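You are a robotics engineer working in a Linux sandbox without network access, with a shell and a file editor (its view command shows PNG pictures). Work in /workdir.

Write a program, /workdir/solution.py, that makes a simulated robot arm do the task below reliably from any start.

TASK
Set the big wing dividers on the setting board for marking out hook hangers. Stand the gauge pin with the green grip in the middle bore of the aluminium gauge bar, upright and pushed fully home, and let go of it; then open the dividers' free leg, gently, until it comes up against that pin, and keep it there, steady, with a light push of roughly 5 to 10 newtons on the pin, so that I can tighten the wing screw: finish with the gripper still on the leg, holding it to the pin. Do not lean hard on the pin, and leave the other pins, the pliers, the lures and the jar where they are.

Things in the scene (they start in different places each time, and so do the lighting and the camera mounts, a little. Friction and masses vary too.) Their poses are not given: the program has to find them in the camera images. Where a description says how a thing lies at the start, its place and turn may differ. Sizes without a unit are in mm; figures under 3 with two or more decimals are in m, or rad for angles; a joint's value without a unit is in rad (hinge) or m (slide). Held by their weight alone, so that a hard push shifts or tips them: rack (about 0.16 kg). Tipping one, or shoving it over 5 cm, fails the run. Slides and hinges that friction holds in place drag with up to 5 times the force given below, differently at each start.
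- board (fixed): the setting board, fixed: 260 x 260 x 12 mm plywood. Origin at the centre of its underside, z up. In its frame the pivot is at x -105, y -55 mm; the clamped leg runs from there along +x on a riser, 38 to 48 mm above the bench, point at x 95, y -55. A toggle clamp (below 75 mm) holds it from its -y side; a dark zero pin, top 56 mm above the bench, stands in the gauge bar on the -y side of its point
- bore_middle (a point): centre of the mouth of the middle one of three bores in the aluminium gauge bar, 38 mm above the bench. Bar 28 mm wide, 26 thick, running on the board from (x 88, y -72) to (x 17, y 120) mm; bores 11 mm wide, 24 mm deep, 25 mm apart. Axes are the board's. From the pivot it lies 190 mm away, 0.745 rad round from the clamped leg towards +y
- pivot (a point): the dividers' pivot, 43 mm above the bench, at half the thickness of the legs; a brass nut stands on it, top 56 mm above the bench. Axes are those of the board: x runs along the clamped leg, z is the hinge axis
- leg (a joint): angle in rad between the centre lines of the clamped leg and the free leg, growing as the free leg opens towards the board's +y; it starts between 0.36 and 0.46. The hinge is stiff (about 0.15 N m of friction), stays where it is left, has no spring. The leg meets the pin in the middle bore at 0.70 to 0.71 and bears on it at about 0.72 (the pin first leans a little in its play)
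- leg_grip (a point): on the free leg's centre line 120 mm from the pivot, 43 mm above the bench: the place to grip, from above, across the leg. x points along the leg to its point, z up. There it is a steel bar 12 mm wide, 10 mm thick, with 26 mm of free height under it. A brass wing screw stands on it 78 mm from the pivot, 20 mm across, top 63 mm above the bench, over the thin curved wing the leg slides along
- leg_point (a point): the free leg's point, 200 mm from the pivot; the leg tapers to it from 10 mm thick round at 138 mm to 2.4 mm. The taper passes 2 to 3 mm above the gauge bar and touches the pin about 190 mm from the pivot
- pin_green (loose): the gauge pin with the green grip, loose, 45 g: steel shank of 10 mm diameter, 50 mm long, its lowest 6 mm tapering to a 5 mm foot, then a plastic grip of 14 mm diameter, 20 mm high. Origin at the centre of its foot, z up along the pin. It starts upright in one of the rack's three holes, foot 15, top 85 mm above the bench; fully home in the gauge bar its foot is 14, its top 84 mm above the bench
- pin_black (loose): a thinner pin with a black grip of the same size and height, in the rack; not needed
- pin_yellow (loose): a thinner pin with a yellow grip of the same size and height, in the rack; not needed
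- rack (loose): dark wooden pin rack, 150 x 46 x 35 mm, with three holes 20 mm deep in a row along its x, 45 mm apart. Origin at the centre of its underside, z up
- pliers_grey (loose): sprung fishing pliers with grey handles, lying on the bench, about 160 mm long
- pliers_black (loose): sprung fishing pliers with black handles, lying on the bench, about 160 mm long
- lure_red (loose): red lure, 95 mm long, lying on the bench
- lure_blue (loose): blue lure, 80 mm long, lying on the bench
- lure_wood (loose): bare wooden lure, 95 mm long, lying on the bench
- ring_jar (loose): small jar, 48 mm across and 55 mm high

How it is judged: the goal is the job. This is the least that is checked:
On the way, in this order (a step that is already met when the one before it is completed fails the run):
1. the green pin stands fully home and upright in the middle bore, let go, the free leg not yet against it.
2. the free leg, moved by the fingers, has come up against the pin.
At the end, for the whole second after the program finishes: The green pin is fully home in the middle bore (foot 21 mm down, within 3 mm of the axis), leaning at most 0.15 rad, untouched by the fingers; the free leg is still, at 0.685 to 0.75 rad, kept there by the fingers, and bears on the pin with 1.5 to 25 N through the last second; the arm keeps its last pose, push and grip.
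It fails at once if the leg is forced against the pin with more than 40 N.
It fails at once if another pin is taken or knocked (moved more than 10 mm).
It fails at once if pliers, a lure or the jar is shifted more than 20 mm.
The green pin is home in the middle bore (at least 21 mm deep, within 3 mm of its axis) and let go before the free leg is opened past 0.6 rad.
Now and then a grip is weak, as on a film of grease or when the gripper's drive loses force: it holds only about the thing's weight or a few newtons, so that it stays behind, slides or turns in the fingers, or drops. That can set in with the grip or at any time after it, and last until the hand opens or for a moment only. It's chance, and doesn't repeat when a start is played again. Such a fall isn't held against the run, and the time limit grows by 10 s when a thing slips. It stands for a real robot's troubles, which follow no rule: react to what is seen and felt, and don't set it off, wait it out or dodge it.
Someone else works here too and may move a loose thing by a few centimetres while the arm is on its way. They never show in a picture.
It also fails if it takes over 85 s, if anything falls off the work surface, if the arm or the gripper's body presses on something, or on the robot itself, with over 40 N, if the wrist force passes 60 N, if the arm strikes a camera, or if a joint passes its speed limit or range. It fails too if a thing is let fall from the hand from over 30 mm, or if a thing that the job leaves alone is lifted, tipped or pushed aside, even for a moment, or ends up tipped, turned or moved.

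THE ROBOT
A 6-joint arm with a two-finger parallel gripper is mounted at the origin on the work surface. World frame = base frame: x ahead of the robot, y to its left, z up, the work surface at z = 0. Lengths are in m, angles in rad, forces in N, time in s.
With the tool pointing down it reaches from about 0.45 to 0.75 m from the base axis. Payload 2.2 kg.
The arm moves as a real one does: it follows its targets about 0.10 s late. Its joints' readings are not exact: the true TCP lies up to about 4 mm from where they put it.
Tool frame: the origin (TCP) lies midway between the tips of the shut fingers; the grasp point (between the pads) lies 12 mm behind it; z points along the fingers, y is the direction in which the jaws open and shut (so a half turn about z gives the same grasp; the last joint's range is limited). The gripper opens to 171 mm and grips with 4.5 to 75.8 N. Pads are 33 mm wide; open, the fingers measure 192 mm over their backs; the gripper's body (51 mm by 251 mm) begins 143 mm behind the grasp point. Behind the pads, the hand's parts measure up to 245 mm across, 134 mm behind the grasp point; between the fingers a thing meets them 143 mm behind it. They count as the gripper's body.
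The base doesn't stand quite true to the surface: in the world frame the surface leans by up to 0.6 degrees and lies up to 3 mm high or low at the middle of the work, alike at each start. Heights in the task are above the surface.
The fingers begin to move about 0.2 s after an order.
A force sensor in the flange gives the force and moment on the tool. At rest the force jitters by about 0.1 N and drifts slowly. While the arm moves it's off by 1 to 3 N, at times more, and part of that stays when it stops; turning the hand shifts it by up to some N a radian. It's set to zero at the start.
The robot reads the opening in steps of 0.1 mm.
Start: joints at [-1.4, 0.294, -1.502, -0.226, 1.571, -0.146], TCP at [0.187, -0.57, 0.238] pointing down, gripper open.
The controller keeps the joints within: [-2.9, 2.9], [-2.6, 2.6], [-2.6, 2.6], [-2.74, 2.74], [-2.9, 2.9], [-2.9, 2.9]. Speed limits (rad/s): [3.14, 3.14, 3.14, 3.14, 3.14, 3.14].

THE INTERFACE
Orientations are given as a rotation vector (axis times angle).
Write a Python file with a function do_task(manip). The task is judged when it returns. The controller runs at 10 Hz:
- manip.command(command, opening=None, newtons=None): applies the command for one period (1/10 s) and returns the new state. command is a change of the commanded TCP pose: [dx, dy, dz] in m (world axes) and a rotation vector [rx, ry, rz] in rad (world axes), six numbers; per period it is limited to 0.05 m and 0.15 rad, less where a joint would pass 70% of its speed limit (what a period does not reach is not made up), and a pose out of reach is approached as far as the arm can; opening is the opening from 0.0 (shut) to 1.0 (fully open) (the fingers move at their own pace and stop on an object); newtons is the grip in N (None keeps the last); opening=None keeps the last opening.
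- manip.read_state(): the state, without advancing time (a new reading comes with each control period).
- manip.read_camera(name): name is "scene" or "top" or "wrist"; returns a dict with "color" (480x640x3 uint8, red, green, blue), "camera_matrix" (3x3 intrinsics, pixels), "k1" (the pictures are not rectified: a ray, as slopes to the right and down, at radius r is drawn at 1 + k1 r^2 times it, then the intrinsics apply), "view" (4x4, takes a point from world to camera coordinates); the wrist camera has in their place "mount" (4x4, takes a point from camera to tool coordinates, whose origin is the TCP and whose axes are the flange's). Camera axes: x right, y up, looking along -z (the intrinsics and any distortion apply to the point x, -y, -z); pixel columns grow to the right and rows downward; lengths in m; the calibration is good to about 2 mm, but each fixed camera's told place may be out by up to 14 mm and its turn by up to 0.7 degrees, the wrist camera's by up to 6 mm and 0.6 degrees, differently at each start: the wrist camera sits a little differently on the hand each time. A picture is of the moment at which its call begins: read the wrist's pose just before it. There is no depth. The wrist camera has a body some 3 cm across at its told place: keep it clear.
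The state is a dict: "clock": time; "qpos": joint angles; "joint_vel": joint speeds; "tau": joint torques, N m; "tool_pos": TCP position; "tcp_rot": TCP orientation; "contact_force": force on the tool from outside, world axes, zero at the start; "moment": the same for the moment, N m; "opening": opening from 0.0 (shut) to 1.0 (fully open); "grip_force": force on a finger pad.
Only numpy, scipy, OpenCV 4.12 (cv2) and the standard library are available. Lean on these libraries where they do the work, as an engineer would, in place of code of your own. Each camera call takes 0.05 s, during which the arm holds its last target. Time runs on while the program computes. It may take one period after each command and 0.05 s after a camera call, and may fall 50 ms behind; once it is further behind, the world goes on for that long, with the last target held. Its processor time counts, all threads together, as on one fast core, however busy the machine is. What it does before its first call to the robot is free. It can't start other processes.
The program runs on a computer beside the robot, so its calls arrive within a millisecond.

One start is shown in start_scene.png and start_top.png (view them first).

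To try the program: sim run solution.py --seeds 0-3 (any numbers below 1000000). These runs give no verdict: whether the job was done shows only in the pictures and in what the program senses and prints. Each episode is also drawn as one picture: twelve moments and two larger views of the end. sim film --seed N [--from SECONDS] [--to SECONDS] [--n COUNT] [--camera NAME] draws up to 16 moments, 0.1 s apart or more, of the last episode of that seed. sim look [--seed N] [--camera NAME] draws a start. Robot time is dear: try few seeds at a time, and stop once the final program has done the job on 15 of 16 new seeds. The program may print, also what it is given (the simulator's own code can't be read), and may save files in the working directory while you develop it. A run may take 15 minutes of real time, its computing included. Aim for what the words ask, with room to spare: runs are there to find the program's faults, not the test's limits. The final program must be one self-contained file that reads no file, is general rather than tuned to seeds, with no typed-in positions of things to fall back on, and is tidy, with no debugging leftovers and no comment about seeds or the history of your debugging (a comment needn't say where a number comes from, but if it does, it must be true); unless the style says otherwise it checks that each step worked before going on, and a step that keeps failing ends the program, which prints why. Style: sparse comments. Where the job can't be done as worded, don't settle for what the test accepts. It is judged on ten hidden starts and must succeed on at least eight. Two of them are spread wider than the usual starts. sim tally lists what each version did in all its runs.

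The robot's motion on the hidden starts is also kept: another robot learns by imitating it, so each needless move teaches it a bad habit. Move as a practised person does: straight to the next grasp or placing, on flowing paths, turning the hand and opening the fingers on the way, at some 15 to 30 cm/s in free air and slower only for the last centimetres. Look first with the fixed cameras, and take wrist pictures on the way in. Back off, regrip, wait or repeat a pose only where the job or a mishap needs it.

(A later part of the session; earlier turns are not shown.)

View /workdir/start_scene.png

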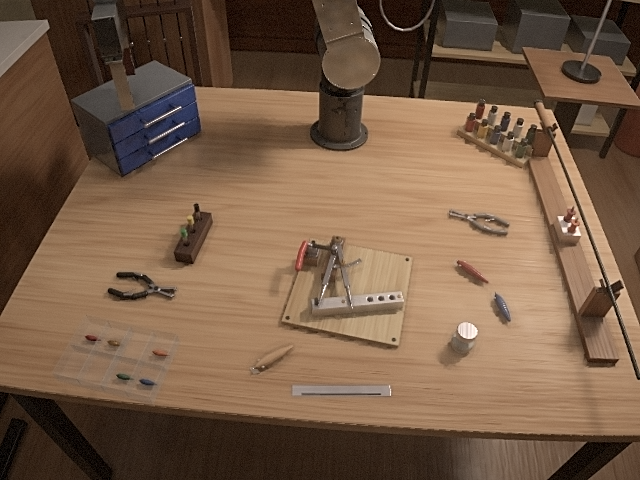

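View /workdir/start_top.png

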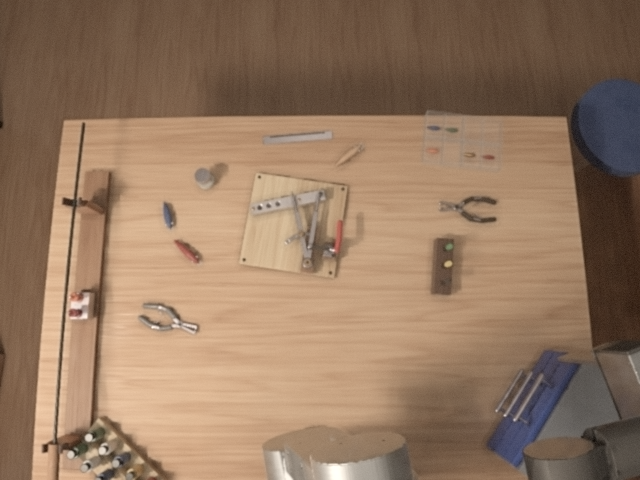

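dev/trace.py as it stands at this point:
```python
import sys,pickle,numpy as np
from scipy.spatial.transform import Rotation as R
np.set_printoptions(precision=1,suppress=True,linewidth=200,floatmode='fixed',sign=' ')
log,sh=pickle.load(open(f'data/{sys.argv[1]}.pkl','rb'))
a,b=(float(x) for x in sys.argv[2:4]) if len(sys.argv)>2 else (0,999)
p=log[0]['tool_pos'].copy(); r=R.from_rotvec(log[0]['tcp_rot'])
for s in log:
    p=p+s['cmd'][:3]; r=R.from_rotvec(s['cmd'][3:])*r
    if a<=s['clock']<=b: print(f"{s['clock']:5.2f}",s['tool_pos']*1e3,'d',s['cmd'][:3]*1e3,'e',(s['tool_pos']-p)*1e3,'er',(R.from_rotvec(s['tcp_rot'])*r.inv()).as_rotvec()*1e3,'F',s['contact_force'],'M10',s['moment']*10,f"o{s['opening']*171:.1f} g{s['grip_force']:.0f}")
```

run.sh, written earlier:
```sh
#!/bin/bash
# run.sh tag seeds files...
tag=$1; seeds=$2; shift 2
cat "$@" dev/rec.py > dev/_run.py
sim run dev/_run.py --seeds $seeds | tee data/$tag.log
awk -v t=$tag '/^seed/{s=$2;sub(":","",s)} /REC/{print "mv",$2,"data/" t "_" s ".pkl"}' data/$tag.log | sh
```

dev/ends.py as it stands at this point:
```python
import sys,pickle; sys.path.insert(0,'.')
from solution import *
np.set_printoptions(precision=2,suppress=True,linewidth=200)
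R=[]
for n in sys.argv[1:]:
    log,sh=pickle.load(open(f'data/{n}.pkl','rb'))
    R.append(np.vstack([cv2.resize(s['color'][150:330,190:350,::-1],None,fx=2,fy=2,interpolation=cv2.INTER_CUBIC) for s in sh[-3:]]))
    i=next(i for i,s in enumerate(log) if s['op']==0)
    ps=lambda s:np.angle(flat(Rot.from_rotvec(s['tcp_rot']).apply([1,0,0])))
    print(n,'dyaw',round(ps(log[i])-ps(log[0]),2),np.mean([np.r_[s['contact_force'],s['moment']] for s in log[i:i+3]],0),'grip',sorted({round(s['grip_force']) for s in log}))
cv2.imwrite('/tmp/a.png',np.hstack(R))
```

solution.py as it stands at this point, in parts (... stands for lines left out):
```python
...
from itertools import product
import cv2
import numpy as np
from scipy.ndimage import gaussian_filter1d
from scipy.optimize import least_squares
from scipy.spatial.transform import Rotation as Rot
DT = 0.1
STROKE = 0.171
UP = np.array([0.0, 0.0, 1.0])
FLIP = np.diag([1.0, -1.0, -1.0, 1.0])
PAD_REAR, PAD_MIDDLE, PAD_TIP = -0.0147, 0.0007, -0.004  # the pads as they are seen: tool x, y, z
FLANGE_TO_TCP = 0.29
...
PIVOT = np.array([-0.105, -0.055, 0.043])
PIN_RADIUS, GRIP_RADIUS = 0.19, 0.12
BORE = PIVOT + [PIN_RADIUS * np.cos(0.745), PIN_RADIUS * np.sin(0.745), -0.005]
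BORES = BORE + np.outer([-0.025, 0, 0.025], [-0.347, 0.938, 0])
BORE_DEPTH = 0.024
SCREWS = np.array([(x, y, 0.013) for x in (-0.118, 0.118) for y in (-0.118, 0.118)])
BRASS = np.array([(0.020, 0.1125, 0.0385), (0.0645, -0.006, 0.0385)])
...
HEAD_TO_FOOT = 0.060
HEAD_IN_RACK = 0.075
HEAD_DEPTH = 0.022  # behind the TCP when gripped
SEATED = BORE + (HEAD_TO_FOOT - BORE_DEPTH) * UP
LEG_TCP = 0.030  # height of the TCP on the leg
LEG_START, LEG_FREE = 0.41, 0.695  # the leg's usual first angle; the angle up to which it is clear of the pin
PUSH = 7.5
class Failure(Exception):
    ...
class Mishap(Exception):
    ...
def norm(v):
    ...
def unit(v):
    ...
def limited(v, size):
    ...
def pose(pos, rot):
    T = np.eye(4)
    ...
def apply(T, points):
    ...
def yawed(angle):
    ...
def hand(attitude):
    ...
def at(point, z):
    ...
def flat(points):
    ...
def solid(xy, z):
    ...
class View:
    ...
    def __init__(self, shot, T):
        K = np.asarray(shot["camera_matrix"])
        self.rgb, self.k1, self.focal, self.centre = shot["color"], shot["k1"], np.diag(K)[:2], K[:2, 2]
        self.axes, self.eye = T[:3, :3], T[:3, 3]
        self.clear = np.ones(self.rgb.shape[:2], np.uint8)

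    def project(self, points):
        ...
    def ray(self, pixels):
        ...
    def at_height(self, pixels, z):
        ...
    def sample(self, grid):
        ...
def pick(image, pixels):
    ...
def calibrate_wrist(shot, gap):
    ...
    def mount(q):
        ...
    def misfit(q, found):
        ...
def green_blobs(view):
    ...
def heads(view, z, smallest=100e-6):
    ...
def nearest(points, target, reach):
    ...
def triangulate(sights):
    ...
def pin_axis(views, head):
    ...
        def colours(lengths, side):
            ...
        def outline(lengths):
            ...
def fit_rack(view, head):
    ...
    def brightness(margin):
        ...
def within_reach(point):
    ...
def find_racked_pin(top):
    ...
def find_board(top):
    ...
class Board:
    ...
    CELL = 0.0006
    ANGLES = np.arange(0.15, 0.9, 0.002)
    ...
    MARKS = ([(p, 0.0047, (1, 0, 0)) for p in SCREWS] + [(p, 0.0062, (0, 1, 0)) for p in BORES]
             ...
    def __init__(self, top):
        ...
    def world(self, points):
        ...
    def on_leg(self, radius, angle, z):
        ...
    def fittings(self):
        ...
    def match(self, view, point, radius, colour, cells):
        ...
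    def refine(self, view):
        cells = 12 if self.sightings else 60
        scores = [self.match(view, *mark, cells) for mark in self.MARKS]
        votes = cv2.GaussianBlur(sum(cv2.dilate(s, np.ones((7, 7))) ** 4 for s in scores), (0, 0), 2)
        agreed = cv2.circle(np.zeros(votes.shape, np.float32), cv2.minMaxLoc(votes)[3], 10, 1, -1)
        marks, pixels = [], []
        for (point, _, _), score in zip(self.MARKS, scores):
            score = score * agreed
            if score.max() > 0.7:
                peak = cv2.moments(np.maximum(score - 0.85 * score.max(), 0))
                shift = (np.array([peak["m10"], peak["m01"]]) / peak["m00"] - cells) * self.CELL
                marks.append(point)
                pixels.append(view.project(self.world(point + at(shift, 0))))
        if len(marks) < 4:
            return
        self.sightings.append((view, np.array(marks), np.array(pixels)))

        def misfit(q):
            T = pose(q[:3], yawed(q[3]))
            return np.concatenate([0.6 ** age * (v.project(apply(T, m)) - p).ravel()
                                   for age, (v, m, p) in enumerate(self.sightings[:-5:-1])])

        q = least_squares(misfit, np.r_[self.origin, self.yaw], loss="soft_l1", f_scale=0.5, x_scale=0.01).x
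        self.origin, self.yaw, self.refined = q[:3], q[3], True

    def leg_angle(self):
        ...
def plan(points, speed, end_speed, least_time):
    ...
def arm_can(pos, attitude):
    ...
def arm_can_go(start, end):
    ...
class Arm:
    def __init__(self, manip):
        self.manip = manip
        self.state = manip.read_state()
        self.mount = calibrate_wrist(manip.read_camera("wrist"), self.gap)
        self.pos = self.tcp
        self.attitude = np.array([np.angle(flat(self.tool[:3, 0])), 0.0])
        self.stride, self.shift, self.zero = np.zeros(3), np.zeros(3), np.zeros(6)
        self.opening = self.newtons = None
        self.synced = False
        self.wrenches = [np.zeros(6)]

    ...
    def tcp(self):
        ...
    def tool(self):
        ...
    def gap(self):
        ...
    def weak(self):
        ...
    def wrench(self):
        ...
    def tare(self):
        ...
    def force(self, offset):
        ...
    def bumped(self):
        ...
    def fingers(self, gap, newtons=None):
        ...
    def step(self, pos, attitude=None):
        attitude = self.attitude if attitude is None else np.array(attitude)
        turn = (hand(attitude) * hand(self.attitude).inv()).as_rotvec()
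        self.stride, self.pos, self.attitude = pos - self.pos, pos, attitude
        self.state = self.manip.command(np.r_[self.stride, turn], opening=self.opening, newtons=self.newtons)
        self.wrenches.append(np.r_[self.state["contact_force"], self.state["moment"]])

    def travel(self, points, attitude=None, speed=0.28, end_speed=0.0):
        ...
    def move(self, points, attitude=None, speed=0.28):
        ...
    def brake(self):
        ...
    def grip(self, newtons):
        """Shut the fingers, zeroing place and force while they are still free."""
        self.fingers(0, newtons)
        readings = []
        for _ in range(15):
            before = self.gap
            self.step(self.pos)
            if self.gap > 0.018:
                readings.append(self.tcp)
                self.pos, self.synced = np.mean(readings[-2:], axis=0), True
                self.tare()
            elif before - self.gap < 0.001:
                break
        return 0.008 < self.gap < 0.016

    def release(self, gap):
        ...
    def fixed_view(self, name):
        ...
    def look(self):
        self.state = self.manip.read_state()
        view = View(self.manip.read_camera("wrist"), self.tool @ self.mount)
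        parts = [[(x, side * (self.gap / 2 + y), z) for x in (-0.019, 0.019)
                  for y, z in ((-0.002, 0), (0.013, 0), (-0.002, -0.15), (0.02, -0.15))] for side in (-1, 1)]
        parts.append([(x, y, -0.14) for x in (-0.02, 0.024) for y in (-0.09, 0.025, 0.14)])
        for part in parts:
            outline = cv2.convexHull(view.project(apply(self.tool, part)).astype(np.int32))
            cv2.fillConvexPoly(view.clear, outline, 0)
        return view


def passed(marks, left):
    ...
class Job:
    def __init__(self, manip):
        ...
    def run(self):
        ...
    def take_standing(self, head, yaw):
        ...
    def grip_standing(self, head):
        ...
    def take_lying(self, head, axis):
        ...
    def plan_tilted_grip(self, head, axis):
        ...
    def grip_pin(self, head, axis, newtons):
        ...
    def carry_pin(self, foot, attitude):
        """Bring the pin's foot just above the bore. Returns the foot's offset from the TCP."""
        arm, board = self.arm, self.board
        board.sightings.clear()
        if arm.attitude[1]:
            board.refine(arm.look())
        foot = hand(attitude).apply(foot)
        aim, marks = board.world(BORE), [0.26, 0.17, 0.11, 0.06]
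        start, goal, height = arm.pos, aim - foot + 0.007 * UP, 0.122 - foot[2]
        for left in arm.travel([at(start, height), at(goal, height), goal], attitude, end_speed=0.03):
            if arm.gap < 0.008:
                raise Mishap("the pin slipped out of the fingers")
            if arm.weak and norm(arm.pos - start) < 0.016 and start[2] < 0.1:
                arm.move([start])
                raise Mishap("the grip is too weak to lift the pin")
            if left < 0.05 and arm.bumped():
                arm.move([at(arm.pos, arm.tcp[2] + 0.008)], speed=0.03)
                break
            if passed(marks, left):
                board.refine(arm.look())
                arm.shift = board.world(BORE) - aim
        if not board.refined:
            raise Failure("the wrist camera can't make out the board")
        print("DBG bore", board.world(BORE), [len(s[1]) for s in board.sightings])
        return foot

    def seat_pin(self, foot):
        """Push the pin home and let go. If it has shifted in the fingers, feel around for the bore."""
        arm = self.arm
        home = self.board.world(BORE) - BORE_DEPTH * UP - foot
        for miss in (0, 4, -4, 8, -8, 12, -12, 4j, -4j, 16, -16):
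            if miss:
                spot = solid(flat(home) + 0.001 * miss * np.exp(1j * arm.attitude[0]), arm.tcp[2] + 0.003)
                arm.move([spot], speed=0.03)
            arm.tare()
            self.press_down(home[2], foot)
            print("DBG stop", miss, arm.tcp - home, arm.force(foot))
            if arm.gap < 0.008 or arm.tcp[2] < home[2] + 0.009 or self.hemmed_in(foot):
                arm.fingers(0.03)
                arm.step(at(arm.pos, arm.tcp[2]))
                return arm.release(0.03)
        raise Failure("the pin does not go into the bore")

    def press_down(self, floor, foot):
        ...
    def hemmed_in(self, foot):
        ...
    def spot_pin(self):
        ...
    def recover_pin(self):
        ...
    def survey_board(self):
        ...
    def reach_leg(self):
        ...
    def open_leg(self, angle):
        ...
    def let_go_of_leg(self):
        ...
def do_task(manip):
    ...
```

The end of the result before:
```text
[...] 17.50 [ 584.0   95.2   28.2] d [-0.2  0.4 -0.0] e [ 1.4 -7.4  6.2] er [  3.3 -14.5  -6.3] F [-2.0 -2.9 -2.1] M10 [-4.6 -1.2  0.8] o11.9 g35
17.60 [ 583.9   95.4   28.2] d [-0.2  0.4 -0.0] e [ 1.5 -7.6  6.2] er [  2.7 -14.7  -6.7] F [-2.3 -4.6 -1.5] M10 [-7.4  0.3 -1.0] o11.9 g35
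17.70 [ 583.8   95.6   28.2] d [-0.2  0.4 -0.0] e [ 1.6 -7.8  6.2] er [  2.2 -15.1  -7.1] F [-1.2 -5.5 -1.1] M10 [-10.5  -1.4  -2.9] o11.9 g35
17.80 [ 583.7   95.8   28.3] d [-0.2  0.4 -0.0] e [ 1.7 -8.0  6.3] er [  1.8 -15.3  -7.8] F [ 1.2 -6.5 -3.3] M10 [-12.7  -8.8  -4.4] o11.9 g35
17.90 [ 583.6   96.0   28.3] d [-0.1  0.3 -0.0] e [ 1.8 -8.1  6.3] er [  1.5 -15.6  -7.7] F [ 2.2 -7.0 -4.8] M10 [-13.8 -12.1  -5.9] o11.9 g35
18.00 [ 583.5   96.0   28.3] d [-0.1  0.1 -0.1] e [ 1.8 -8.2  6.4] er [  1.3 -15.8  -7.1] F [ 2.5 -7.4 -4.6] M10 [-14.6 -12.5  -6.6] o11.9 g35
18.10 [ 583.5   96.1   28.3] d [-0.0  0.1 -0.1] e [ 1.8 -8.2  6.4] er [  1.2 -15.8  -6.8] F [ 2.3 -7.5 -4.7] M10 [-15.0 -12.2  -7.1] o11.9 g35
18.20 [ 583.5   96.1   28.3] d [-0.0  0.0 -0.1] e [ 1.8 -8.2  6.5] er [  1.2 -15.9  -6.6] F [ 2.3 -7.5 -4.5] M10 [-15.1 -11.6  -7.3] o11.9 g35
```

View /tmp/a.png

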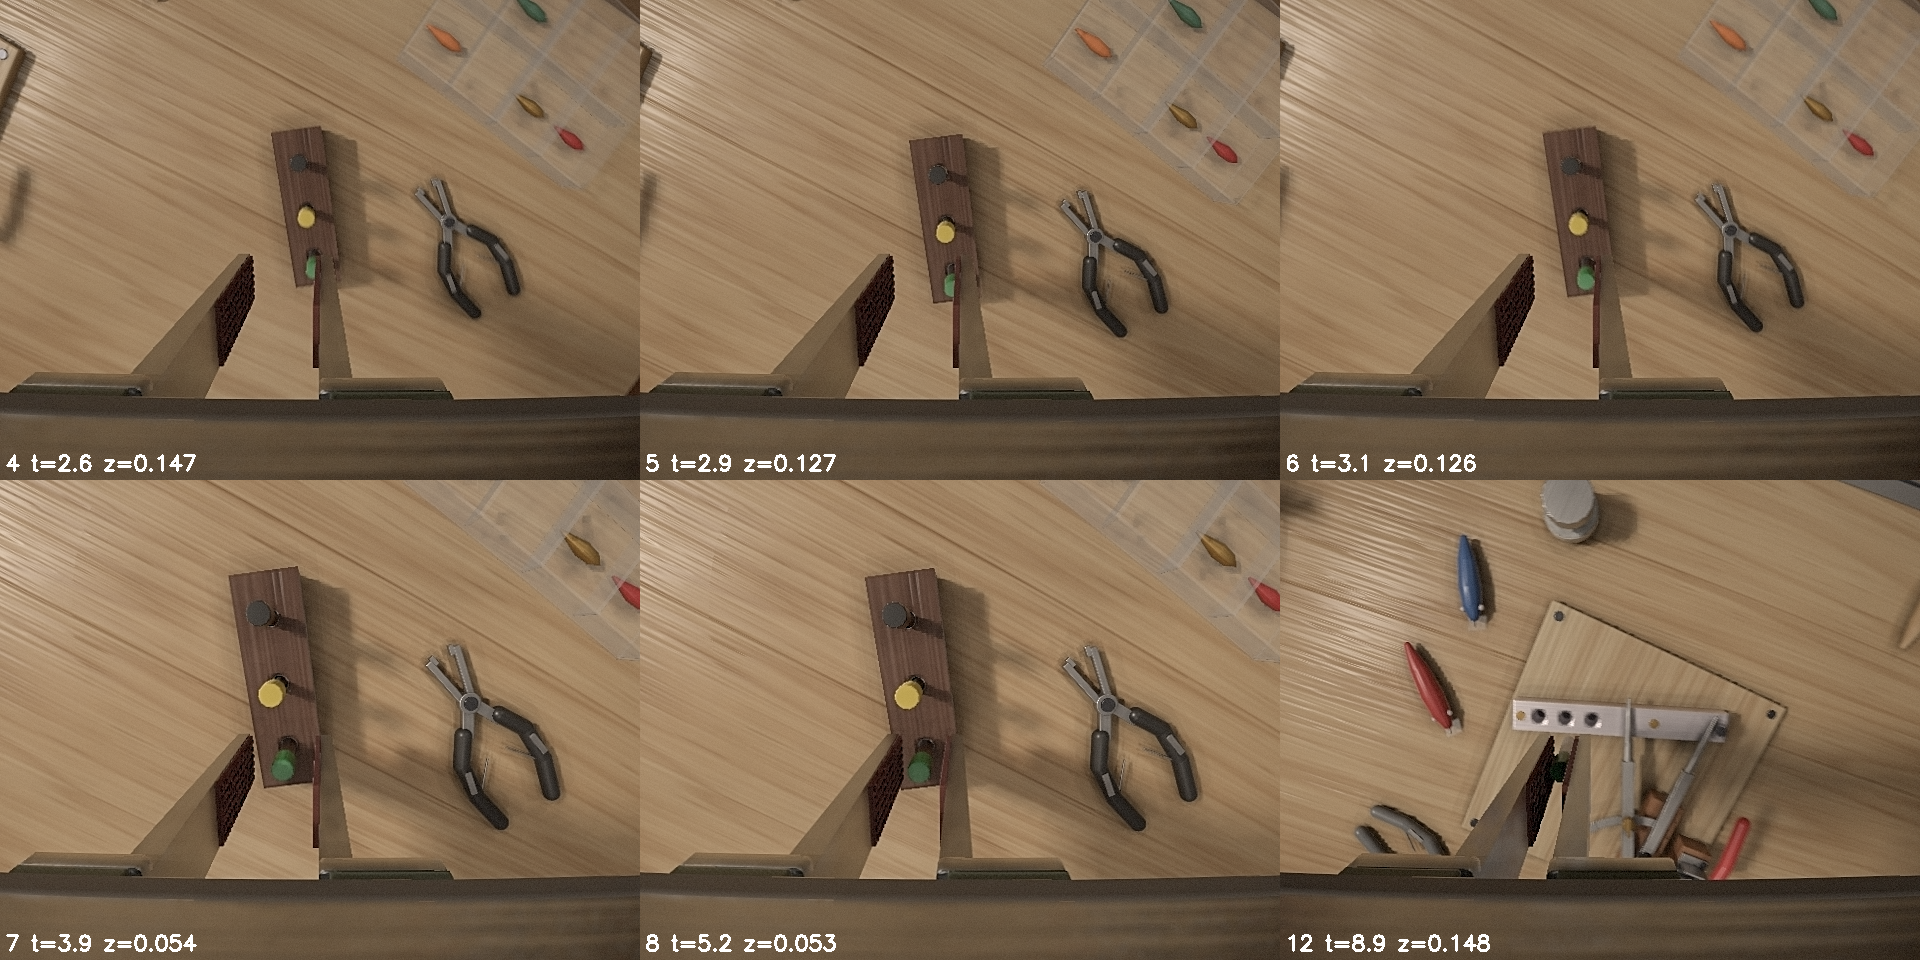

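```bash
cd /workdir; cat > dev/t8.py <<'E'
import sys,pickle,time; sys.path.insert(0,'.')
from solution import *
np.set_printoptions(precision=2,suppress=True,linewidth=200)
log,sh=pickle.load(open('data/w_32.pkl','rb'))
def cal(s):
    M=calibrate_wrist(s,.171);T=s['mount']@FLIP; print((M-T)[:3,3]*1e3,np.degrees(Rot.from_matrix(T[:3,:3].T@M[:3,:3]).as_rotvec()));return M
M=cal(sh[0]); cal(dict(sh[0],color=cv2.imread('looks/wrist_32.png')[...,::-1].copy())); print(sh[0]['mount'],sh[0]['camera_matrix'])
b=Board(View(sh[1],np.linalg.inv(sh[1]['view'])@FLIP)); print(b.world(BORE)*1e3,b.yaw);T=[]
for s in sh[9:13]:
    v=View(s,pose(s['state']['tool_pos'],Rot.from_rotvec(s['state']['tcp_rot']))@M); b.refine(v); print(b.world(BORE)*1e3,b.yaw)
    im=cv2.resize(v.rgb[...,::-1],None,fx=3,fy=3)
    for p in b.sightings[-1][2]: cv2.drawMarker(im,(p*3+1).astype(int),(0,0,255),0,10)
    for p in v.project(b.world(b.sightings[-1][1])): cv2.circle(im,(p*3+1).astype(int),8,(255,0,0))
    for p in View(s,M).project(np.array([(0,0,-.032),(0,0,.032),(.0147,.0067,-.004),(.0147,-.0067,-.004)])): cv2.drawMarker(im,(p*3+1).astype(int),(0,255,255),0,8)
cv2.imwrite('/tmp/a.png',im[300:1150,300:1500])
E
python3 dev/t8.py; python3 dev/trace.py w_32 8.5 10.6 | cut -c1-175
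```

View /tmp/a.png

```text
[-0.27 -0.54  2.63] [ 0.    0.33 -0.36]
[-0.27 -0.54  2.63] [ 0.    0.33 -0.36]
[[-0.    0.97  0.22  0.08]
 [ 1.   -0.    0.    0.03]
 [ 0.    0.22 -0.97 -0.24]
 [ 0.    0.    0.    1.  ]] [[377.38   0.   323.19]
 [  0.   377.38 240.25]
 [  0.     0.     1.  ]]
[568.5  256.32  38.  ] -0.09007683273659757
[566.95 235.65  39.04] -0.09535398301729543
[566.8  235.2   38.83] -0.09513763432458584
[566.63 235.21  38.26] -0.09478440202088508
[566.78 234.02  39.32] -0.0931784287452892
 8.55 [ 571.0  166.2  162.0] d [-1.3 24.2 -0.9] e [  2.4 -28.9   8.9] er [  2.8 -18.2   0.8] F [ 1.3  2.1 -1.6] M10 [ 1.0  0.7  0.7] o13.3 g20
 8.70 [ 569.7  192.3  160.3] d [-1.1 19.5 -4.1] e [  2.2 -22.3  11.3] er [  2.8 -18.2   0.5] F [ 3.6  0.2  0.4] M10 [-1.6 -0.2  0.5] o13.3 g20
 8.80 [ 568.7  208.9  155.9] d [-0.8 13.9 -6.8] e [  2.0 -19.7  13.7] er [  3.1 -17.3  -0.0] F [ 3.3  2.5  0.8] M10 [ 1.6  0.6  0.6] o13.3 g20
 8.90 [ 567.8  222.7  148.0] d [-0.5  8.5 -8.9] e [  1.5 -14.4  14.7] er [  3.1 -15.9   0.8] F [ 3.2  2.3  0.1] M10 [ 1.1  0.2  0.5] o13.3 g20
 9.05 [ 566.9  231.8  136.8] d [ -0.2   4.0 -11.0] e [ 0.8 -9.3 14.5] er [  2.1 -13.6   0.3] F [ 2.5  1.4  0.1] M10 [-0.2  0.5  0.5] o13.3 g20
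 9.15 [ 569.6  235.4  130.0] d [ -0.0   0.3 -14.8] e [ 3.6 -5.9 22.6] er [  4.7 -22.4  -0.0] F [ 4.3  2.7  1.2] M10 [ 1.2 -0.1  0.6] o13.3 g20
 9.25 [ 568.4  235.4  114.2] d [  0.0  -0.3 -15.0] e [ 2.3 -5.6 21.7] er [  3.3 -18.3  -0.7] F [ 3.8  2.9  0.5] M10 [ 0.0  0.3  0.7] o13.3 g20
 9.35 [ 567.0  235.1   98.5] d [  0.0  -0.3 -10.1] e [ 0.9 -5.6 16.1] er [  2.3 -14.3  -0.7] F [ 3.1  1.6 -1.8] M10 [ 0.2  0.5  0.5] o13.3 g20
 9.45 [ 566.4  234.8   87.8] d [ 0.0 -0.3 -5.4] e [ 0.3 -5.6 10.9] er [  1.9 -12.6  -0.8] F [ 3.2  2.2 -2.1] M10 [ 0.1  0.2  0.7] o13.3 g20
 9.55 [ 566.8  234.8   83.1] d [ 0.0  0.0 -2.5] e [ 0.8 -5.6  8.6] er [  2.3 -14.2  -0.6] F [ 3.8  1.5 -1.3] M10 [-0.0  0.3  0.6] o13.3 g20
 9.65 [ 567.8  235.0   81.6] d [ 0.0 -0.0 -2.5] e [ 1.7 -5.4  9.6] er [  3.1 -17.3  -0.3] F [ 2.8  2.0 -0.3] M10 [ 0.1  0.2  0.6] o13.3 g20
 9.75 [ 568.8  235.2   80.3] d [ 0.0  0.0 -2.5] e [ 2.7 -5.1 10.8] er [  3.9 -20.2  -0.2] F [ 1.7  1.4  5.3] M10 [-0.6  3.2  0.5] o13.3 g20
 9.85 [ 570.4  235.7   80.0] d [-0.1 -0.0 -1.0] e [ 4.4 -4.7 11.5] er [  5.0 -24.8  -0.1] F [  1.0   1.2  12.7] M10 [-1.5  7.1  0.5] o13.3 g20
 9.95 [ 570.8  235.9   79.8] d [ 0.0  0.0  1.8] e [ 4.8 -4.5  9.5] er [  5.5 -26.1  -0.0] F [  0.8   1.7  12.9] M10 [-1.4  7.7  0.7] o13.3 g20
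10.05 [ 569.7  235.5   79.9] d [ 0.0  0.0  4.3] e [ 3.8 -4.8  5.3] er [  4.8 -23.3  -0.1] F [ 2.9  1.8  9.7] M10 [-0.1  3.1  0.7] o13.3 g20
10.15 [ 567.1  234.9   80.5] d [ 0.0  0.0  1.8] e [ 1.2 -5.5  4.0] er [  2.9 -16.4  -0.1] F [ 3.3  2.6 -0.3] M10 [ 0.1  0.2  0.7] o13.3 g20
10.25 [ 566.4  234.7   81.7] d [ 0.0  0.0  0.0] e [ 0.4 -5.7  5.2] er [  2.4 -14.5   0.0] F [ 3.4  2.3 -0.8] M10 [ 0.1  0.4  0.7] o13.3 g20
10.35 [ 566.9  234.7   82.4] d [ 0.3 -0.9 -0.0] e [ 0.6 -4.8  5.9] er [  2.7 -15.4   0.2] F [ 3.6  2.3 -0.4] M10 [ 0.4  0.1  0.6] o13.3 g20
10.45 [ 566.9  233.7   82.2] d [ 0.3 -0.9 -0.0] e [ 0.3 -4.8  5.7] er [  2.4 -14.6   0.1] F [ 3.6  1.7 -0.8] M10 [ 0.1  0.2  0.6] o13.3 g20
10.55 [ 567.5  232.7   82.5] d [ 0.3 -0.9 -0.0] e [ 0.6 -4.8  6.0] er [  2.5 -15.1  -0.0] F [ 4.0  1.8 -1.1] M10 [ 0.1  0.3  0.7] o13.3 g20
```

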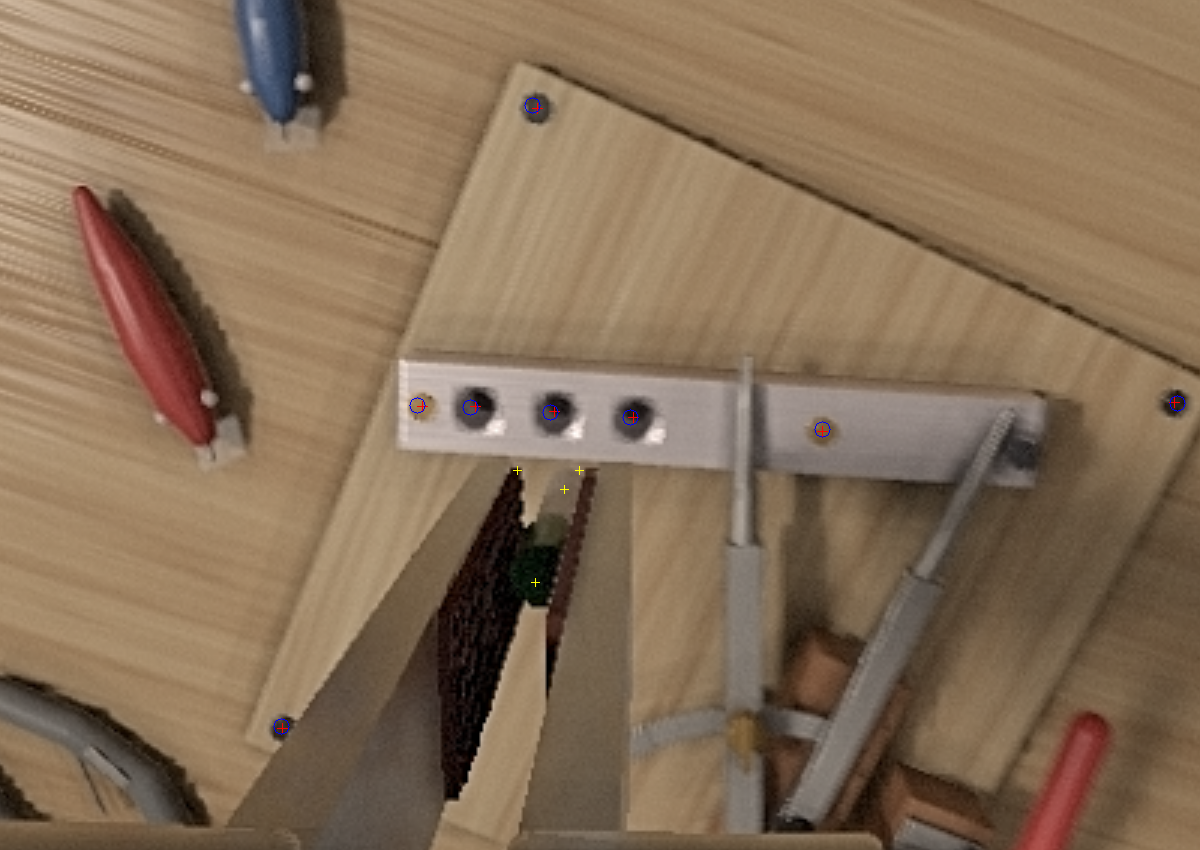

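```bash
cd /workdir; python3 - <<'E'
s=open('solution.py').read()
def rep(a,b):
    global s
    assert s.count(a)==1,a
    s=s.replace(a,b)
rep("        self.clear = np.ones(self.rgb.shape[:2], np.uint8)\n","        self.clear = np.ones(self.rgb.shape[:2], np.uint8)\n        self.velocity = np.zeros(3)\n")
rep("self.tool @ self.mount)\n","self.tool @ self.mount)\n        view.velocity = self.velocity\n")
rep('''        self.stride, self.pos, self.attitude = pos - self.pos, pos, attitude
''','''        self.velocity = (self.stride + pos - self.pos) / (2 * DT)
        self.stride, self.pos, self.attitude = pos - self.pos, pos, attitude
''')
rep("        self.stride, self.shift, self.zero = np.zeros(3), np.zeros(3), np.zeros(6)\n","        self.stride, self.velocity, self.shift = np.zeros((3, 3))\n")
rep("        self.wrenches = [np.zeros(6)]\n","        self.wrenches, self.zero = [np.zeros(6)], np.zeros(6)\n")
a=s.index("        def misfit(q):\n            T = pose(q[:3], yawed"); b=s.index("        self.origin, self.yaw, self.refined")
s=s[:a]+'''        def misfit(q):  # a picture taken on the move trails its pose by a lag, which is fitted too
            T, lag = pose(q[:3], yawed(q[3])), q[4]
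            return np.hstack([0.6 ** age * (v.project(apply(T, m) + lag * v.velocity) - p).ravel()
                              for age, (v, m, p) in enumerate(self.sightings[:-5:-1])] + [(lag - 0.005) / 0.04])

        q = least_squares(misfit, np.r_[self.origin, self.yaw, 0.005], loss="soft_l1", f_scale=0.5, x_scale=0.01).x
        self.DBG = q[4]
'''+s[b:]
rep("if len(marks) < 4:","if len(marks) < (3 if self.sightings else 4):")
rep("[0.26, 0.17, 0.11, 0.06]","[0.22, 0.13, 0.075, 0.04]")
rep("aim - foot + 0.007 * UP","aim - foot + 0.009 * UP")
rep('''                self.pos, self.synced = np.mean(readings[-2:], axis=0), True
                self.tare()
            elif before - self.gap < 0.001:
                break
''','''                self.tare()
            elif before - self.gap < 0.001:
                break
        if not self.synced:
            self.pos, self.synced = np.mean(readings[-2:], axis=0), True
''')
rep('''zeroing place and force while they are still free."""''','''zeroing the force while they are still free. True if they hold something."""''')
rep("(0, 4, -4, 8, -8, 12, -12, 4j, -4j, 16, -16)","(0, 4, -4, 4j, -4j, 8, -8, 12, -12, 16, -16)")
rep('[len(s[1]) for s in board.sightings])','[len(s[1]) for s in board.sightings], board.DBG)')
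open('solution.py','w').write(s)
E
cat > dev/t9.py <<'E'
import sys,pickle,time; sys.path.insert(0,'.')
from solution import *
np.set_printoptions(precision=1,suppress=True,linewidth=200)
for n in sys.argv[1:]:
    log,sh=pickle.load(open(f'data/{n}.pkl','rb'))
    class M:
        s=sh[0]
        def read_state(m): return m.s['state']
        def read_camera(m,n): return m.s
    m=M(); a=Arm(m); b=Board(View(sh[1],np.linalg.inv(sh[1]['view'])@FLIP)); out=n; held=False
    for s in sh[2:]:
        held|=s['state']['opening']<.1
        if not held: continue
        i=max(i for i,l in enumerate(log) if l['clock']<=s['state']['clock']+1e-6); a.velocity=(log[i]['cmd'][:3]+log[i-1]['cmd'][:3])/.2
        m.s=s; b.refine(a.look()); out+=f" | {b.world(BORE)*1e3} {b.DBG*1e3:.0f} n{len(b.sightings[-1][1])}"
    print(out)
E
python3 dev/t9.py w_32 w_19 a_{4..9}
```

```text
w_32 | [567.  234.2  39. ] 5 n8 | [567.  230.7  38.5] 18 n8 | [566.8 231.1  38.2] 16 n8 | [566.7 231.3  37.2] 16 n6 | [566.7 231.9  37.8] 13 n7
w_19 | [642.5 135.   37.3] 5 n8 | [641.4 132.9  36.8] 14 n9 | [641.7 132.6  36.8] 14 n8 | [641.6 132.4  36.2] 15 n7 | [642.2 132.9  36.2] 11 n6
a_4 | [624.2 194.6  38.2] 5 n7 | [623.9 196.3  38.3] -2 n8 | [623.8 192.4  37.6] 13 n7 | [623.5 195.4  36.9] 2 n5 | [623.4 195.4  36.3] 2 n3 | [623.5 195.5  36.5] 1 n6 | [623.4 195.5  36.9] -0 n7
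a_5 | [577.  247.7  39.2] 5 n8 | [576.9 247.6  38.9] 5 n8 | [576.6 246.   38.6] 10 n8 | [576.6 248.1  37.5] 3 n6 | [576.5 248.5  36.8] 2 n3 | [576.6 248.6  37. ] -0 n6 | [576.6 248.7  37.2] -0 n5
a_6 | [630.6 184.2  38.7] 5 n7 | [630.5 185.8  38.3] -1 n7 | [630.3 183.3  37.8] 9 n8 | [630.2 184.8  36.8] 4 n7 | [630.3 185.2  36.1] 2 n3 | [630.3 185.4  36.5] 0 n7 | [630.3 185.4  36.6] -0 n7
a_7 | [625.6 190.2  37.5] 5 n7 | [625.7 189.9  37.5] 5 n8 | [625.4 189.2  37.3] 8 n8 | [626.4 190.8  37. ] 1 n7 | [626.6 191.   36.9] -0 n3 | [626.5 191.   36.6] -0 n6 | [626.6 191.2  37.1] -0 n7
a_8 | [560.4 180.9  38.9] 5 n7 | [562.  186.   38.4] -14 n9 | [560.2 178.7  38.1] 13 n8 | [560.6 180.1  37.1] 8 n7 | [560.6 180.4  36.4] 6 n3 | [560.9 180.6  36.3] 3 n6 | [560.8 180.8  37. ] 3 n7
a_9 | [608.9  61.1  37.1] 5 n8 | [608.9  60.8  36.7] 5 n9 | [608.5  59.6  36.6] 10 n8 | [608.5  59.9  35.8] 9 n7 | [608.5  60.4  35.1] 6 n3 | [608.7  60.7  36. ] 4 n7 | [608.7  60.8  36.3] 4 n7
```

```bash
cd /workdir; sed -i 's|(lag - 0.005) / 0.04|(lag - 0.005) / 0.012|' solution.py; dev/run.sh g 32-35 solution.py | grep -v -e REC -e drawn -e head; python3 dev/t9.py g_{32..35}; python3 dev/trace.py g_32 6 9 | cut -c1-175; python3 dev/trace.py g_35 0 3.6 | cut -c1-100
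```

```text
seed 32: ran (15.25 s)
  peaks (forces smoothed over 0.04 s; joint_speed as a share of its limit): {'wrist_N': 12.91, 'joint_speed': 0.22}
  printed:
    DBG bore [0.5665 0.2316 0.0369] [8, 8, 7, 3] 0.01458542608485949
    DBG stop 0 [0.0018 0.     0.0058] [-0.0565 -1.1573  7.7103]
    DBG 0.7399566843661814 0.3093607406064278 [ 9.432  -3.1274 -2.1413] [0.0005 0.0005 0.0009] byF 6.711913691151746
    Done: the leg is held to the pin with about 7.3 N.
seed 33: ran (14.55 s)
  peaks (forces smoothed over 0.04 s; joint_speed as a share of its limit): {'wrist_N': 12.78, 'joint_speed': 0.25}
  printed:
    DBG bore [0.6425 0.1205 0.0357] [7, 8, 7, 3] 0.007809958514948951
    DBG stop 0 [0.0013 0.0003 0.0034] [-1.2763 -0.4802  7.3283]
    DBG 0.734819100020352 0.24564936860226189 [ 9.9551 -3.7591 -3.0661] [0.0004 0.0003 0.0009] byF 8.394329883314928
    Done: the leg is held to the pin with about 7.3 N.
seed 34: ran (16.4 s)
  peaks (forces smoothed over 0.04 s; joint_speed as a share of its limit): {'wrist_N': 13.05, 'joint_speed': 0.24}
  printed:
    Mishap: the grip is too weak to lift the pin.
    DBG bore [0.5555 0.2554 0.0376] [6, 8, 7, 3] 0.002057589870271038
    DBG stop 0 [0.0014 0.0008 0.0037] [-1.7282 -0.2197 10.2752]
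    DBG 0.7407229752600492 0.40042186775487776 [11.3406  0.0279 -2.9224] [0.0008 0.0009 0.0008] byF 7.459558975374251
    Done: the leg is held to the pin with about 7.2 N.
seed 35: ran (14.45 s)
  peaks (forces smoothed over 0.04 s; joint_speed as a share of its limit): {'wrist_N': 14.55, 'joint_speed': 0.32}
  printed:
    DBG bore [0.6364 0.0565 0.0348] [8, 8, 7, 3] 0.002444445533798376
    DBG stop 0 [0.0013 0.0004 0.0031] [-2.4573 -0.1661  9.3872]
    DBG 0.7280613354742365 0.5217734825759169 [12.5089 -3.5964 -4.1583] [0.0004 0.0005 0.0006] byF 8.030994372895709
    Done: the leg is held to the pin with about 7.8 N.
4 run
g_32 | [567.2 234.2  39. ] 5 n8 | [567.  232.3  38.5] 11 n8 | [566.6 231.7  37.1] 14 n7 | [566.5 231.6  36.9] 15 n3 | [566.6 231.8  37.6] 12 n7
g_33 | [642.8 121.4  37.1] 5 n7 | [642.7 120.8  37.2] 6 n8 | [642.4 120.2  36.1] 9 n7 | [642.5 120.5  35.7] 8 n3 | [642.9 120.5  35.3] 6 n7
g_34 | [555.1 254.9  38.8] 5 n6 | [555.3 254.6  38.8] 5 n8 | [555.3 254.9  38. ] 4 n7 | [555.5 255.4  37.6] 2 n3 | [555.5 255.8  38. ] -0 n7
g_35 | [636.   56.2  35.3] 5 n8 | [635.8  55.8  35.5] 6 n8 | [636.3  56.2  34.8] 4 n7 | [636.4  56.5  34.8] 2 n3 | [636.7  57.   35.6] -0 n7
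 6.00 [ 579.1   44.2  161.3] d [-1.4 27.4  0.0] e [  2.3 -31.6   7.9] er [  3.1 -17.1   9.8] F [ 4.5  3.2 -1.0] M10 [ 0.2  0.0  0.7] o13.4 g20
 6.10 [ 577.7   71.6  161.7] d [-1.4 27.4  0.0] e [  2.2 -31.6   8.3] er [  3.0 -18.2   8.9] F [ 4.2  1.2  0.1] M10 [ 0.2  0.3  0.5] o13.4 g20
 6.25 [ 576.0  101.2  161.7] d [-1.8 20.8  0.3] e [  2.3 -22.8   8.0] er [  3.3 -18.4   7.4] F [ 3.7 -1.3 -0.9] M10 [-2.6 -0.1  0.5] o13.4 g20
 6.35 [ 574.4  120.1  161.9] d [-1.6 22.8  0.2] e [  2.4 -26.7   8.0] er [  3.0 -18.1   5.6] F [ 4.1  2.1 -1.3] M10 [ 0.3  0.4  0.5] o13.4 g20
 6.45 [ 573.0  142.3  162.3] d [-1.6 24.2  0.1] e [  2.6 -28.6   8.3] er [  3.0 -18.6   4.0] F [ 1.9  1.4 -1.4] M10 [-0.4  0.2  0.4] o13.4 g20
 6.55 [ 571.4  166.5  162.3] d [-1.4 23.6 -0.7] e [  2.4 -28.1   9.0] er [  3.3 -18.7   3.2] F [ 2.2  1.7  0.5] M10 [ 0.3  0.4  0.6] o13.4 g20
 6.70 [ 569.9  192.1  160.8] d [-1.2 18.8 -3.8] e [  2.1 -21.3  11.3] er [  3.3 -18.5   1.7] F [ 3.0  0.8  0.9] M10 [-1.7 -0.3  0.5] o13.4 g20
 6.80 [ 568.9  207.8  156.6] d [-0.9 13.6 -6.5] e [  1.9 -19.2  13.5] er [  3.3 -17.4   0.3] F [ 4.0  3.6 -0.1] M10 [ 1.5  0.4  0.6] o13.4 g20
 6.95 [ 566.9  222.3  146.7] d [-0.7  8.1 -9.0] e [  0.6 -12.7  12.6] er [  2.1 -12.7   0.5] F [ 2.8  0.3 -0.9] M10 [-0.6  1.0  0.5] o13.4 g20
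 7.05 [ 569.2  229.4  141.7] d [ -0.4   3.9 -11.0] e [ 3.3 -9.4 18.6] er [  4.3 -20.7   0.0] F [ 3.0  3.7  1.0] M10 [ 1.3 -0.2  0.7] o13.4 g20
 7.15 [ 567.9  232.9  129.0] d [ -0.1   0.2 -14.6] e [ 2.1 -6.2 20.6] er [  3.5 -17.8   0.2] F [ 3.4  2.8 -1.4] M10 [ 0.7  0.6  0.5] o13.4 g20
 7.30 [ 565.8  232.8  110.6] d [ -0.1  -0.5 -15.1] e [ 0.2 -5.8 17.3] er [  1.7 -11.9  -0.4] F [ 3.1  1.5 -1.7] M10 [-0.2  1.2  0.5] o13.4 g20
 7.40 [ 568.1  233.3  101.2] d [ -0.1  -0.5 -10.3] e [ 2.6 -4.7 18.3] er [  3.5 -19.2  -0.5] F [ 3.4  1.1  1.5] M10 [ 0.2 -0.6  0.6] o13.4 g20
 7.50 [ 565.4  232.3   88.3] d [-0.1 -0.5 -5.7] e [ 0.0 -5.2 11.0] er [  1.8 -12.0  -0.5] F [ 2.6  1.8 -2.5] M10 [ 0.1  0.7  0.6] o13.4 g20
 7.60 [ 565.7  231.9   82.9] d [-0.0  0.0 -2.5] e [ 0.3 -5.6  8.1] er [  2.0 -13.0  -0.4] F [ 3.7  1.8 -2.0] M10 [-0.1  0.2  0.7] o13.4 g20
 7.70 [ 567.0  232.2   81.8] d [ 0.0 -0.0 -2.5] e [ 1.6 -5.3  9.4] er [  3.0 -17.0  -0.1] F [ 3.6  1.5 -0.3] M10 [ 0.2  0.1  0.6] o13.4 g20
 7.80 [ 567.3  232.3   79.8] d [ 0.0  0.0 -2.5] e [ 1.9 -5.3 10.0] er [  3.3 -18.1  -0.0] F [ 4.1  1.9  0.1] M10 [ 0.1  0.2  0.7] o13.4 g20
 7.90 [ 567.2  231.8   77.0] d [ 0.0  0.0 -2.5] e [ 1.8 -5.8  9.6] er [  2.2 -17.8  -0.1] F [ 4.1  1.4  0.3] M10 [-2.1 -2.3  0.6] o13.4 g20
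 8.00 [ 567.6  231.5   74.6] d [ 0.1 -0.1 -2.5] e [ 2.1 -6.0  9.8] er [  1.8 -18.6  -0.4] F [ 5.1  1.1  0.5] M10 [-3.4 -3.6  0.6] o13.4 g20
 8.10 [ 567.2  231.2   71.5] d [ 0.1 -0.1 -2.5] e [ 1.6 -6.2  9.2] er [  1.2 -17.2  -0.4] F [ 4.9  0.9  0.7] M10 [-3.6 -5.8  0.5] o13.4 g20
 8.20 [ 567.2  231.2   68.9] d [ 0.2 -0.1 -2.5] e [ 1.4 -6.0  9.1] er [  1.4 -16.9  -0.3] F [ 5.1  1.4  0.6] M10 [-3.7 -6.1  0.7] o13.4 g20
 8.30 [ 567.2  231.3   66.3] d [ 0.2 -0.1 -2.5] e [ 1.3 -5.9  8.9] er [  1.8 -16.6  -0.2] F [ 5.0  0.8 -0.2] M10 [-3.8 -6.2  0.7] o13.4 g20
 8.40 [ 567.3  231.3   63.7] d [ 0.2 -0.1 -2.5] e [ 1.1 -5.7  8.8] er [  2.1 -16.2  -0.1] F [ 5.6  0.9  0.2] M10 [-3.6 -6.2  0.6] o13.4 g20
 8.50 [ 567.4  231.3   61.1] d [ 0.2 -0.1 -2.5] e [ 1.0 -5.6  8.8] er [  2.4 -15.9  -0.0] F [ 5.0  1.5  0.2] M10 [-3.4 -6.1  0.5] o13.4 g20
 8.60 [ 567.4  231.4   58.5] d [ 0.2 -0.1 -2.5] e [ 0.8 -5.5  8.7] er [  2.7 -15.6   0.1] F [ 5.4  1.3  0.3] M10 [-3.0 -5.6  0.7] o13.4 g20
 8.70 [ 568.5  231.7   57.3] d [ 0.2 -0.1 -1.0] e [ 1.7 -5.0  8.5] er [  3.7 -18.0   0.2] F [ 3.5  0.7  6.8] M10 [-3.8  0.6  0.6] o13.4 g20
 8.80 [ 569.1  231.8   57.2] d [ 0.0  0.0  1.3] e [ 2.3 -4.9  7.1] er [  4.3 -19.6   0.3] F [ 2.8  0.5  9.3] M10 [-3.9  2.6  0.6] o13.4 g20
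 8.90 [ 569.0  231.8   57.3] d [ 0.0  0.0  0.0] e [ 2.2 -4.9  7.1] er [  4.2 -19.2   0.3] F [ 2.9  0.5  8.5] M10 [-3.8  2.1  0.5] o13.4 g20
 9.00 [ 566.1  231.9   54.6] d [ 0.0  0.0  0.0] e [-0.7 -4.8  4.5] er [  4.1 -11.3   0.7] F [ 2.9  2.3 -1.1] M10 [ 0.1  1.0  0.7] o21.2 g0
 0.00 [ 185.9 -564.5  232.1] d [ 0.0  0.0  0.0] e [ 0.0  0.0  0.0] er [ 0.0  0.0  0.0] F [ 0.0  0.0 
 0.20 [ 185.9 -564.5  232.3] d [ 1.3  2.3 -0.5] e [-1.3 -2.3  0.6] er [-0.4  0.0 -9.2] F [-0.2  0.2 
 0.30 [ 187.6 -564.0  234.2] d [ 3.4  6.1 -1.2] e [-3.0 -7.9  3.7] er [ -6.6  -1.2 -26.6] F [-0.7  0
 0.40 [ 191.5 -558.9  234.7] d [ 5.8 10.7 -2.2] e [ -4.9 -13.5   6.4] er [-10.8  -2.6 -43.6] F [-0.4
 0.50 [ 197.6 -548.2  232.8] d [ 8.1 15.1 -3.2] e [ -6.9 -17.8   7.7] er [-11.2  -3.6 -59.0] F [-0.6
 0.60 [ 205.9 -532.9  229.6] d [10.4 19.4 -4.1] e [ -9.1 -21.9   8.7] er [-10.8  -4.5 -72.4] F [ 0.3
 0.70 [ 216.5 -513.4  225.8] d [12.6 23.4 -4.9] e [-11.1 -25.8   9.8] er [-10.9  -5.8 -83.6] F [-0.3
 0.80 [ 229.1 -490.3  221.3] d [13.1 24.3 -5.1] e [-11.6 -27.1  10.4] er [-10.5  -7.2 -91.9] F [ 0.2
 0.90 [ 242.3 -466.1  216.6] d [13.2 24.3 -5.1] e [-11.6 -27.2  10.8] er [-10.2  -8.7 -98.1] F [-0.3
 1.00 [ 255.4 -441.8  211.7] d [13.2 24.3 -5.1] e [-11.6 -27.2  11.1] er [  -9.7  -10.2 -102.2] F [ 
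 1.10 [ 268.5 -417.6  206.7] d [13.2 24.3 -5.1] e [-11.7 -27.3  11.2] er [  -9.0  -11.5 -104.2] F [ 
 1.20 [ 281.7 -393.4  201.8] d [13.2 24.3 -5.1] e [-11.7 -27.3  11.4] er [  -8.0  -12.7 -103.9] F [-
 1.30 [ 294.8 -369.2  196.8] d [13.2 24.2 -5.1] e [-11.8 -27.4  11.4] er [  -6.9  -13.7 -101.4] F [ 
 1.45 [ 308.5 -342.5  191.2] d [12.6 25.4 -5.0] e [-10.7 -26.1  10.9] er [ -6.7 -13.1 -84.6] F [-2.6
 1.55 [ 320.5 -320.3  187.1] d [12.3 24.1 -5.3] e [-10.9 -28.1  12.1] er [ -5.7 -15.3 -87.8] F [ 1.3
 1.65 [ 332.4 -296.8  181.5] d [ 9.9 19.3 -8.1] e [ -8.9 -23.9  14.5] er [ -4.2 -16.6 -78.7] F [ 3.1
 1.80 [ 342.8 -276.0  172.5] d [  7.1  14.1 -10.7] e [ -5.6 -17.2  16.2] er [ -4.0 -16.3 -57.4] F [ 
 1.90 [ 350.4 -265.7  164.7] d [  4.9   9.9 -13.1] e [ -3.0 -16.8  21.5] er [ -7.1 -20.8 -52.0] F [ 
 2.00 [ 354.7 -255.4  150.6] d [  3.0   6.4 -16.2] e [ -1.6 -12.8  23.5] er [ -4.4 -19.4 -36.9] F [ 
 2.10 [ 358.1 -249.6  134.5] d [  1.1   2.7 -19.9] e [ 0.7 -9.8 27.4] er [ -4.9 -20.4 -18.3] F [ 2.6
 2.25 [ 358.2 -245.2  110.5] d [ -0.2   0.2 -22.0] e [ 1.0 -5.6 25.4] er [ -0.5 -16.2  -0.9] F [ 2.2
 2.35 [ 360.1 -247.4   94.8] d [ -0.2   0.1 -17.2] e [ 3.1 -7.9 26.9] er [ -6.6 -21.7   0.2] F [ 3.3
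 2.45 [ 357.8 -245.1   75.0] d [ -0.3   0.2 -12.6] e [ 1.0 -5.9 19.7] er [ -0.2 -15.4   0.4] F [ 1.4
 2.55 [ 357.4 -244.8   62.4] d [-0.2  0.1 -7.5] e [ 0.9 -5.7 14.5] er [  0.6 -14.6   0.4] F [ 2.4  3
 2.65 [ 357.3 -244.7   54.9] d [-0.1 -0.0 -3.0] e [ 0.9 -5.5 10.1] er [  0.6 -14.5   0.6] F [ 1.3  3
 2.80 [ 357.7 -245.0   52.1] d [ 0.0  0.0  0.0] e [ 1.3 -5.8  7.2] er [ -0.8 -16.1   0.8] F [ 2.2  2
 2.90 [ 358.2 -245.5   52.6] d [ 0.0  0.0  0.0] e [ 1.8 -6.4  7.7] er [ -2.4 -17.7   0.7] F [ 2.5  2
 3.00 [ 358.0 -245.3   52.4] d [ 0.0  0.0  0.0] e [ 1.6 -6.2  7.5] er [ -2.0 -17.5   0.6] F [ 2.9  2
 3.10 [ 357.8 -245.1   52.0] d [ 0.0  0.0  0.0] e [ 1.4 -6.0  7.1] er [ -1.2 -16.9   0.4] F [ 2.4  2
 3.20 [ 357.7 -245.0   51.8] d [ 0.0  0.0  0.0] e [ 1.3 -5.9  6.9] er [ -0.8 -16.8   0.4] F [ 2.7  2
 3.30 [ 357.8 -245.1   51.7] d [ 0.0  0.0  0.0] e [ 1.4 -5.9  6.9] er [ -0.9 -16.9   0.3] F [ 2.4  2
 3.40 [ 357.5 -245.0   51.7] d [ 0.0  0.0  2.7] e [ 1.2 -5.8  4.2] er [ -0.4 -16.3  -2.2] F [ 3.2  1
 3.50 [ 355.6 -243.0   52.6] d [ 0.0  0.0  7.1] e [-0.8 -3.9 -2.0] er [  4.9 -11.3  -6.2] F [ 2.7  2
 3.60 [ 355.6 -243.1   60.1] d [  0.0   0.0  12.2] e [-0.8 -4.0 -6.7] er [  5.0 -11.1 -10.5] F [ 2.5
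```

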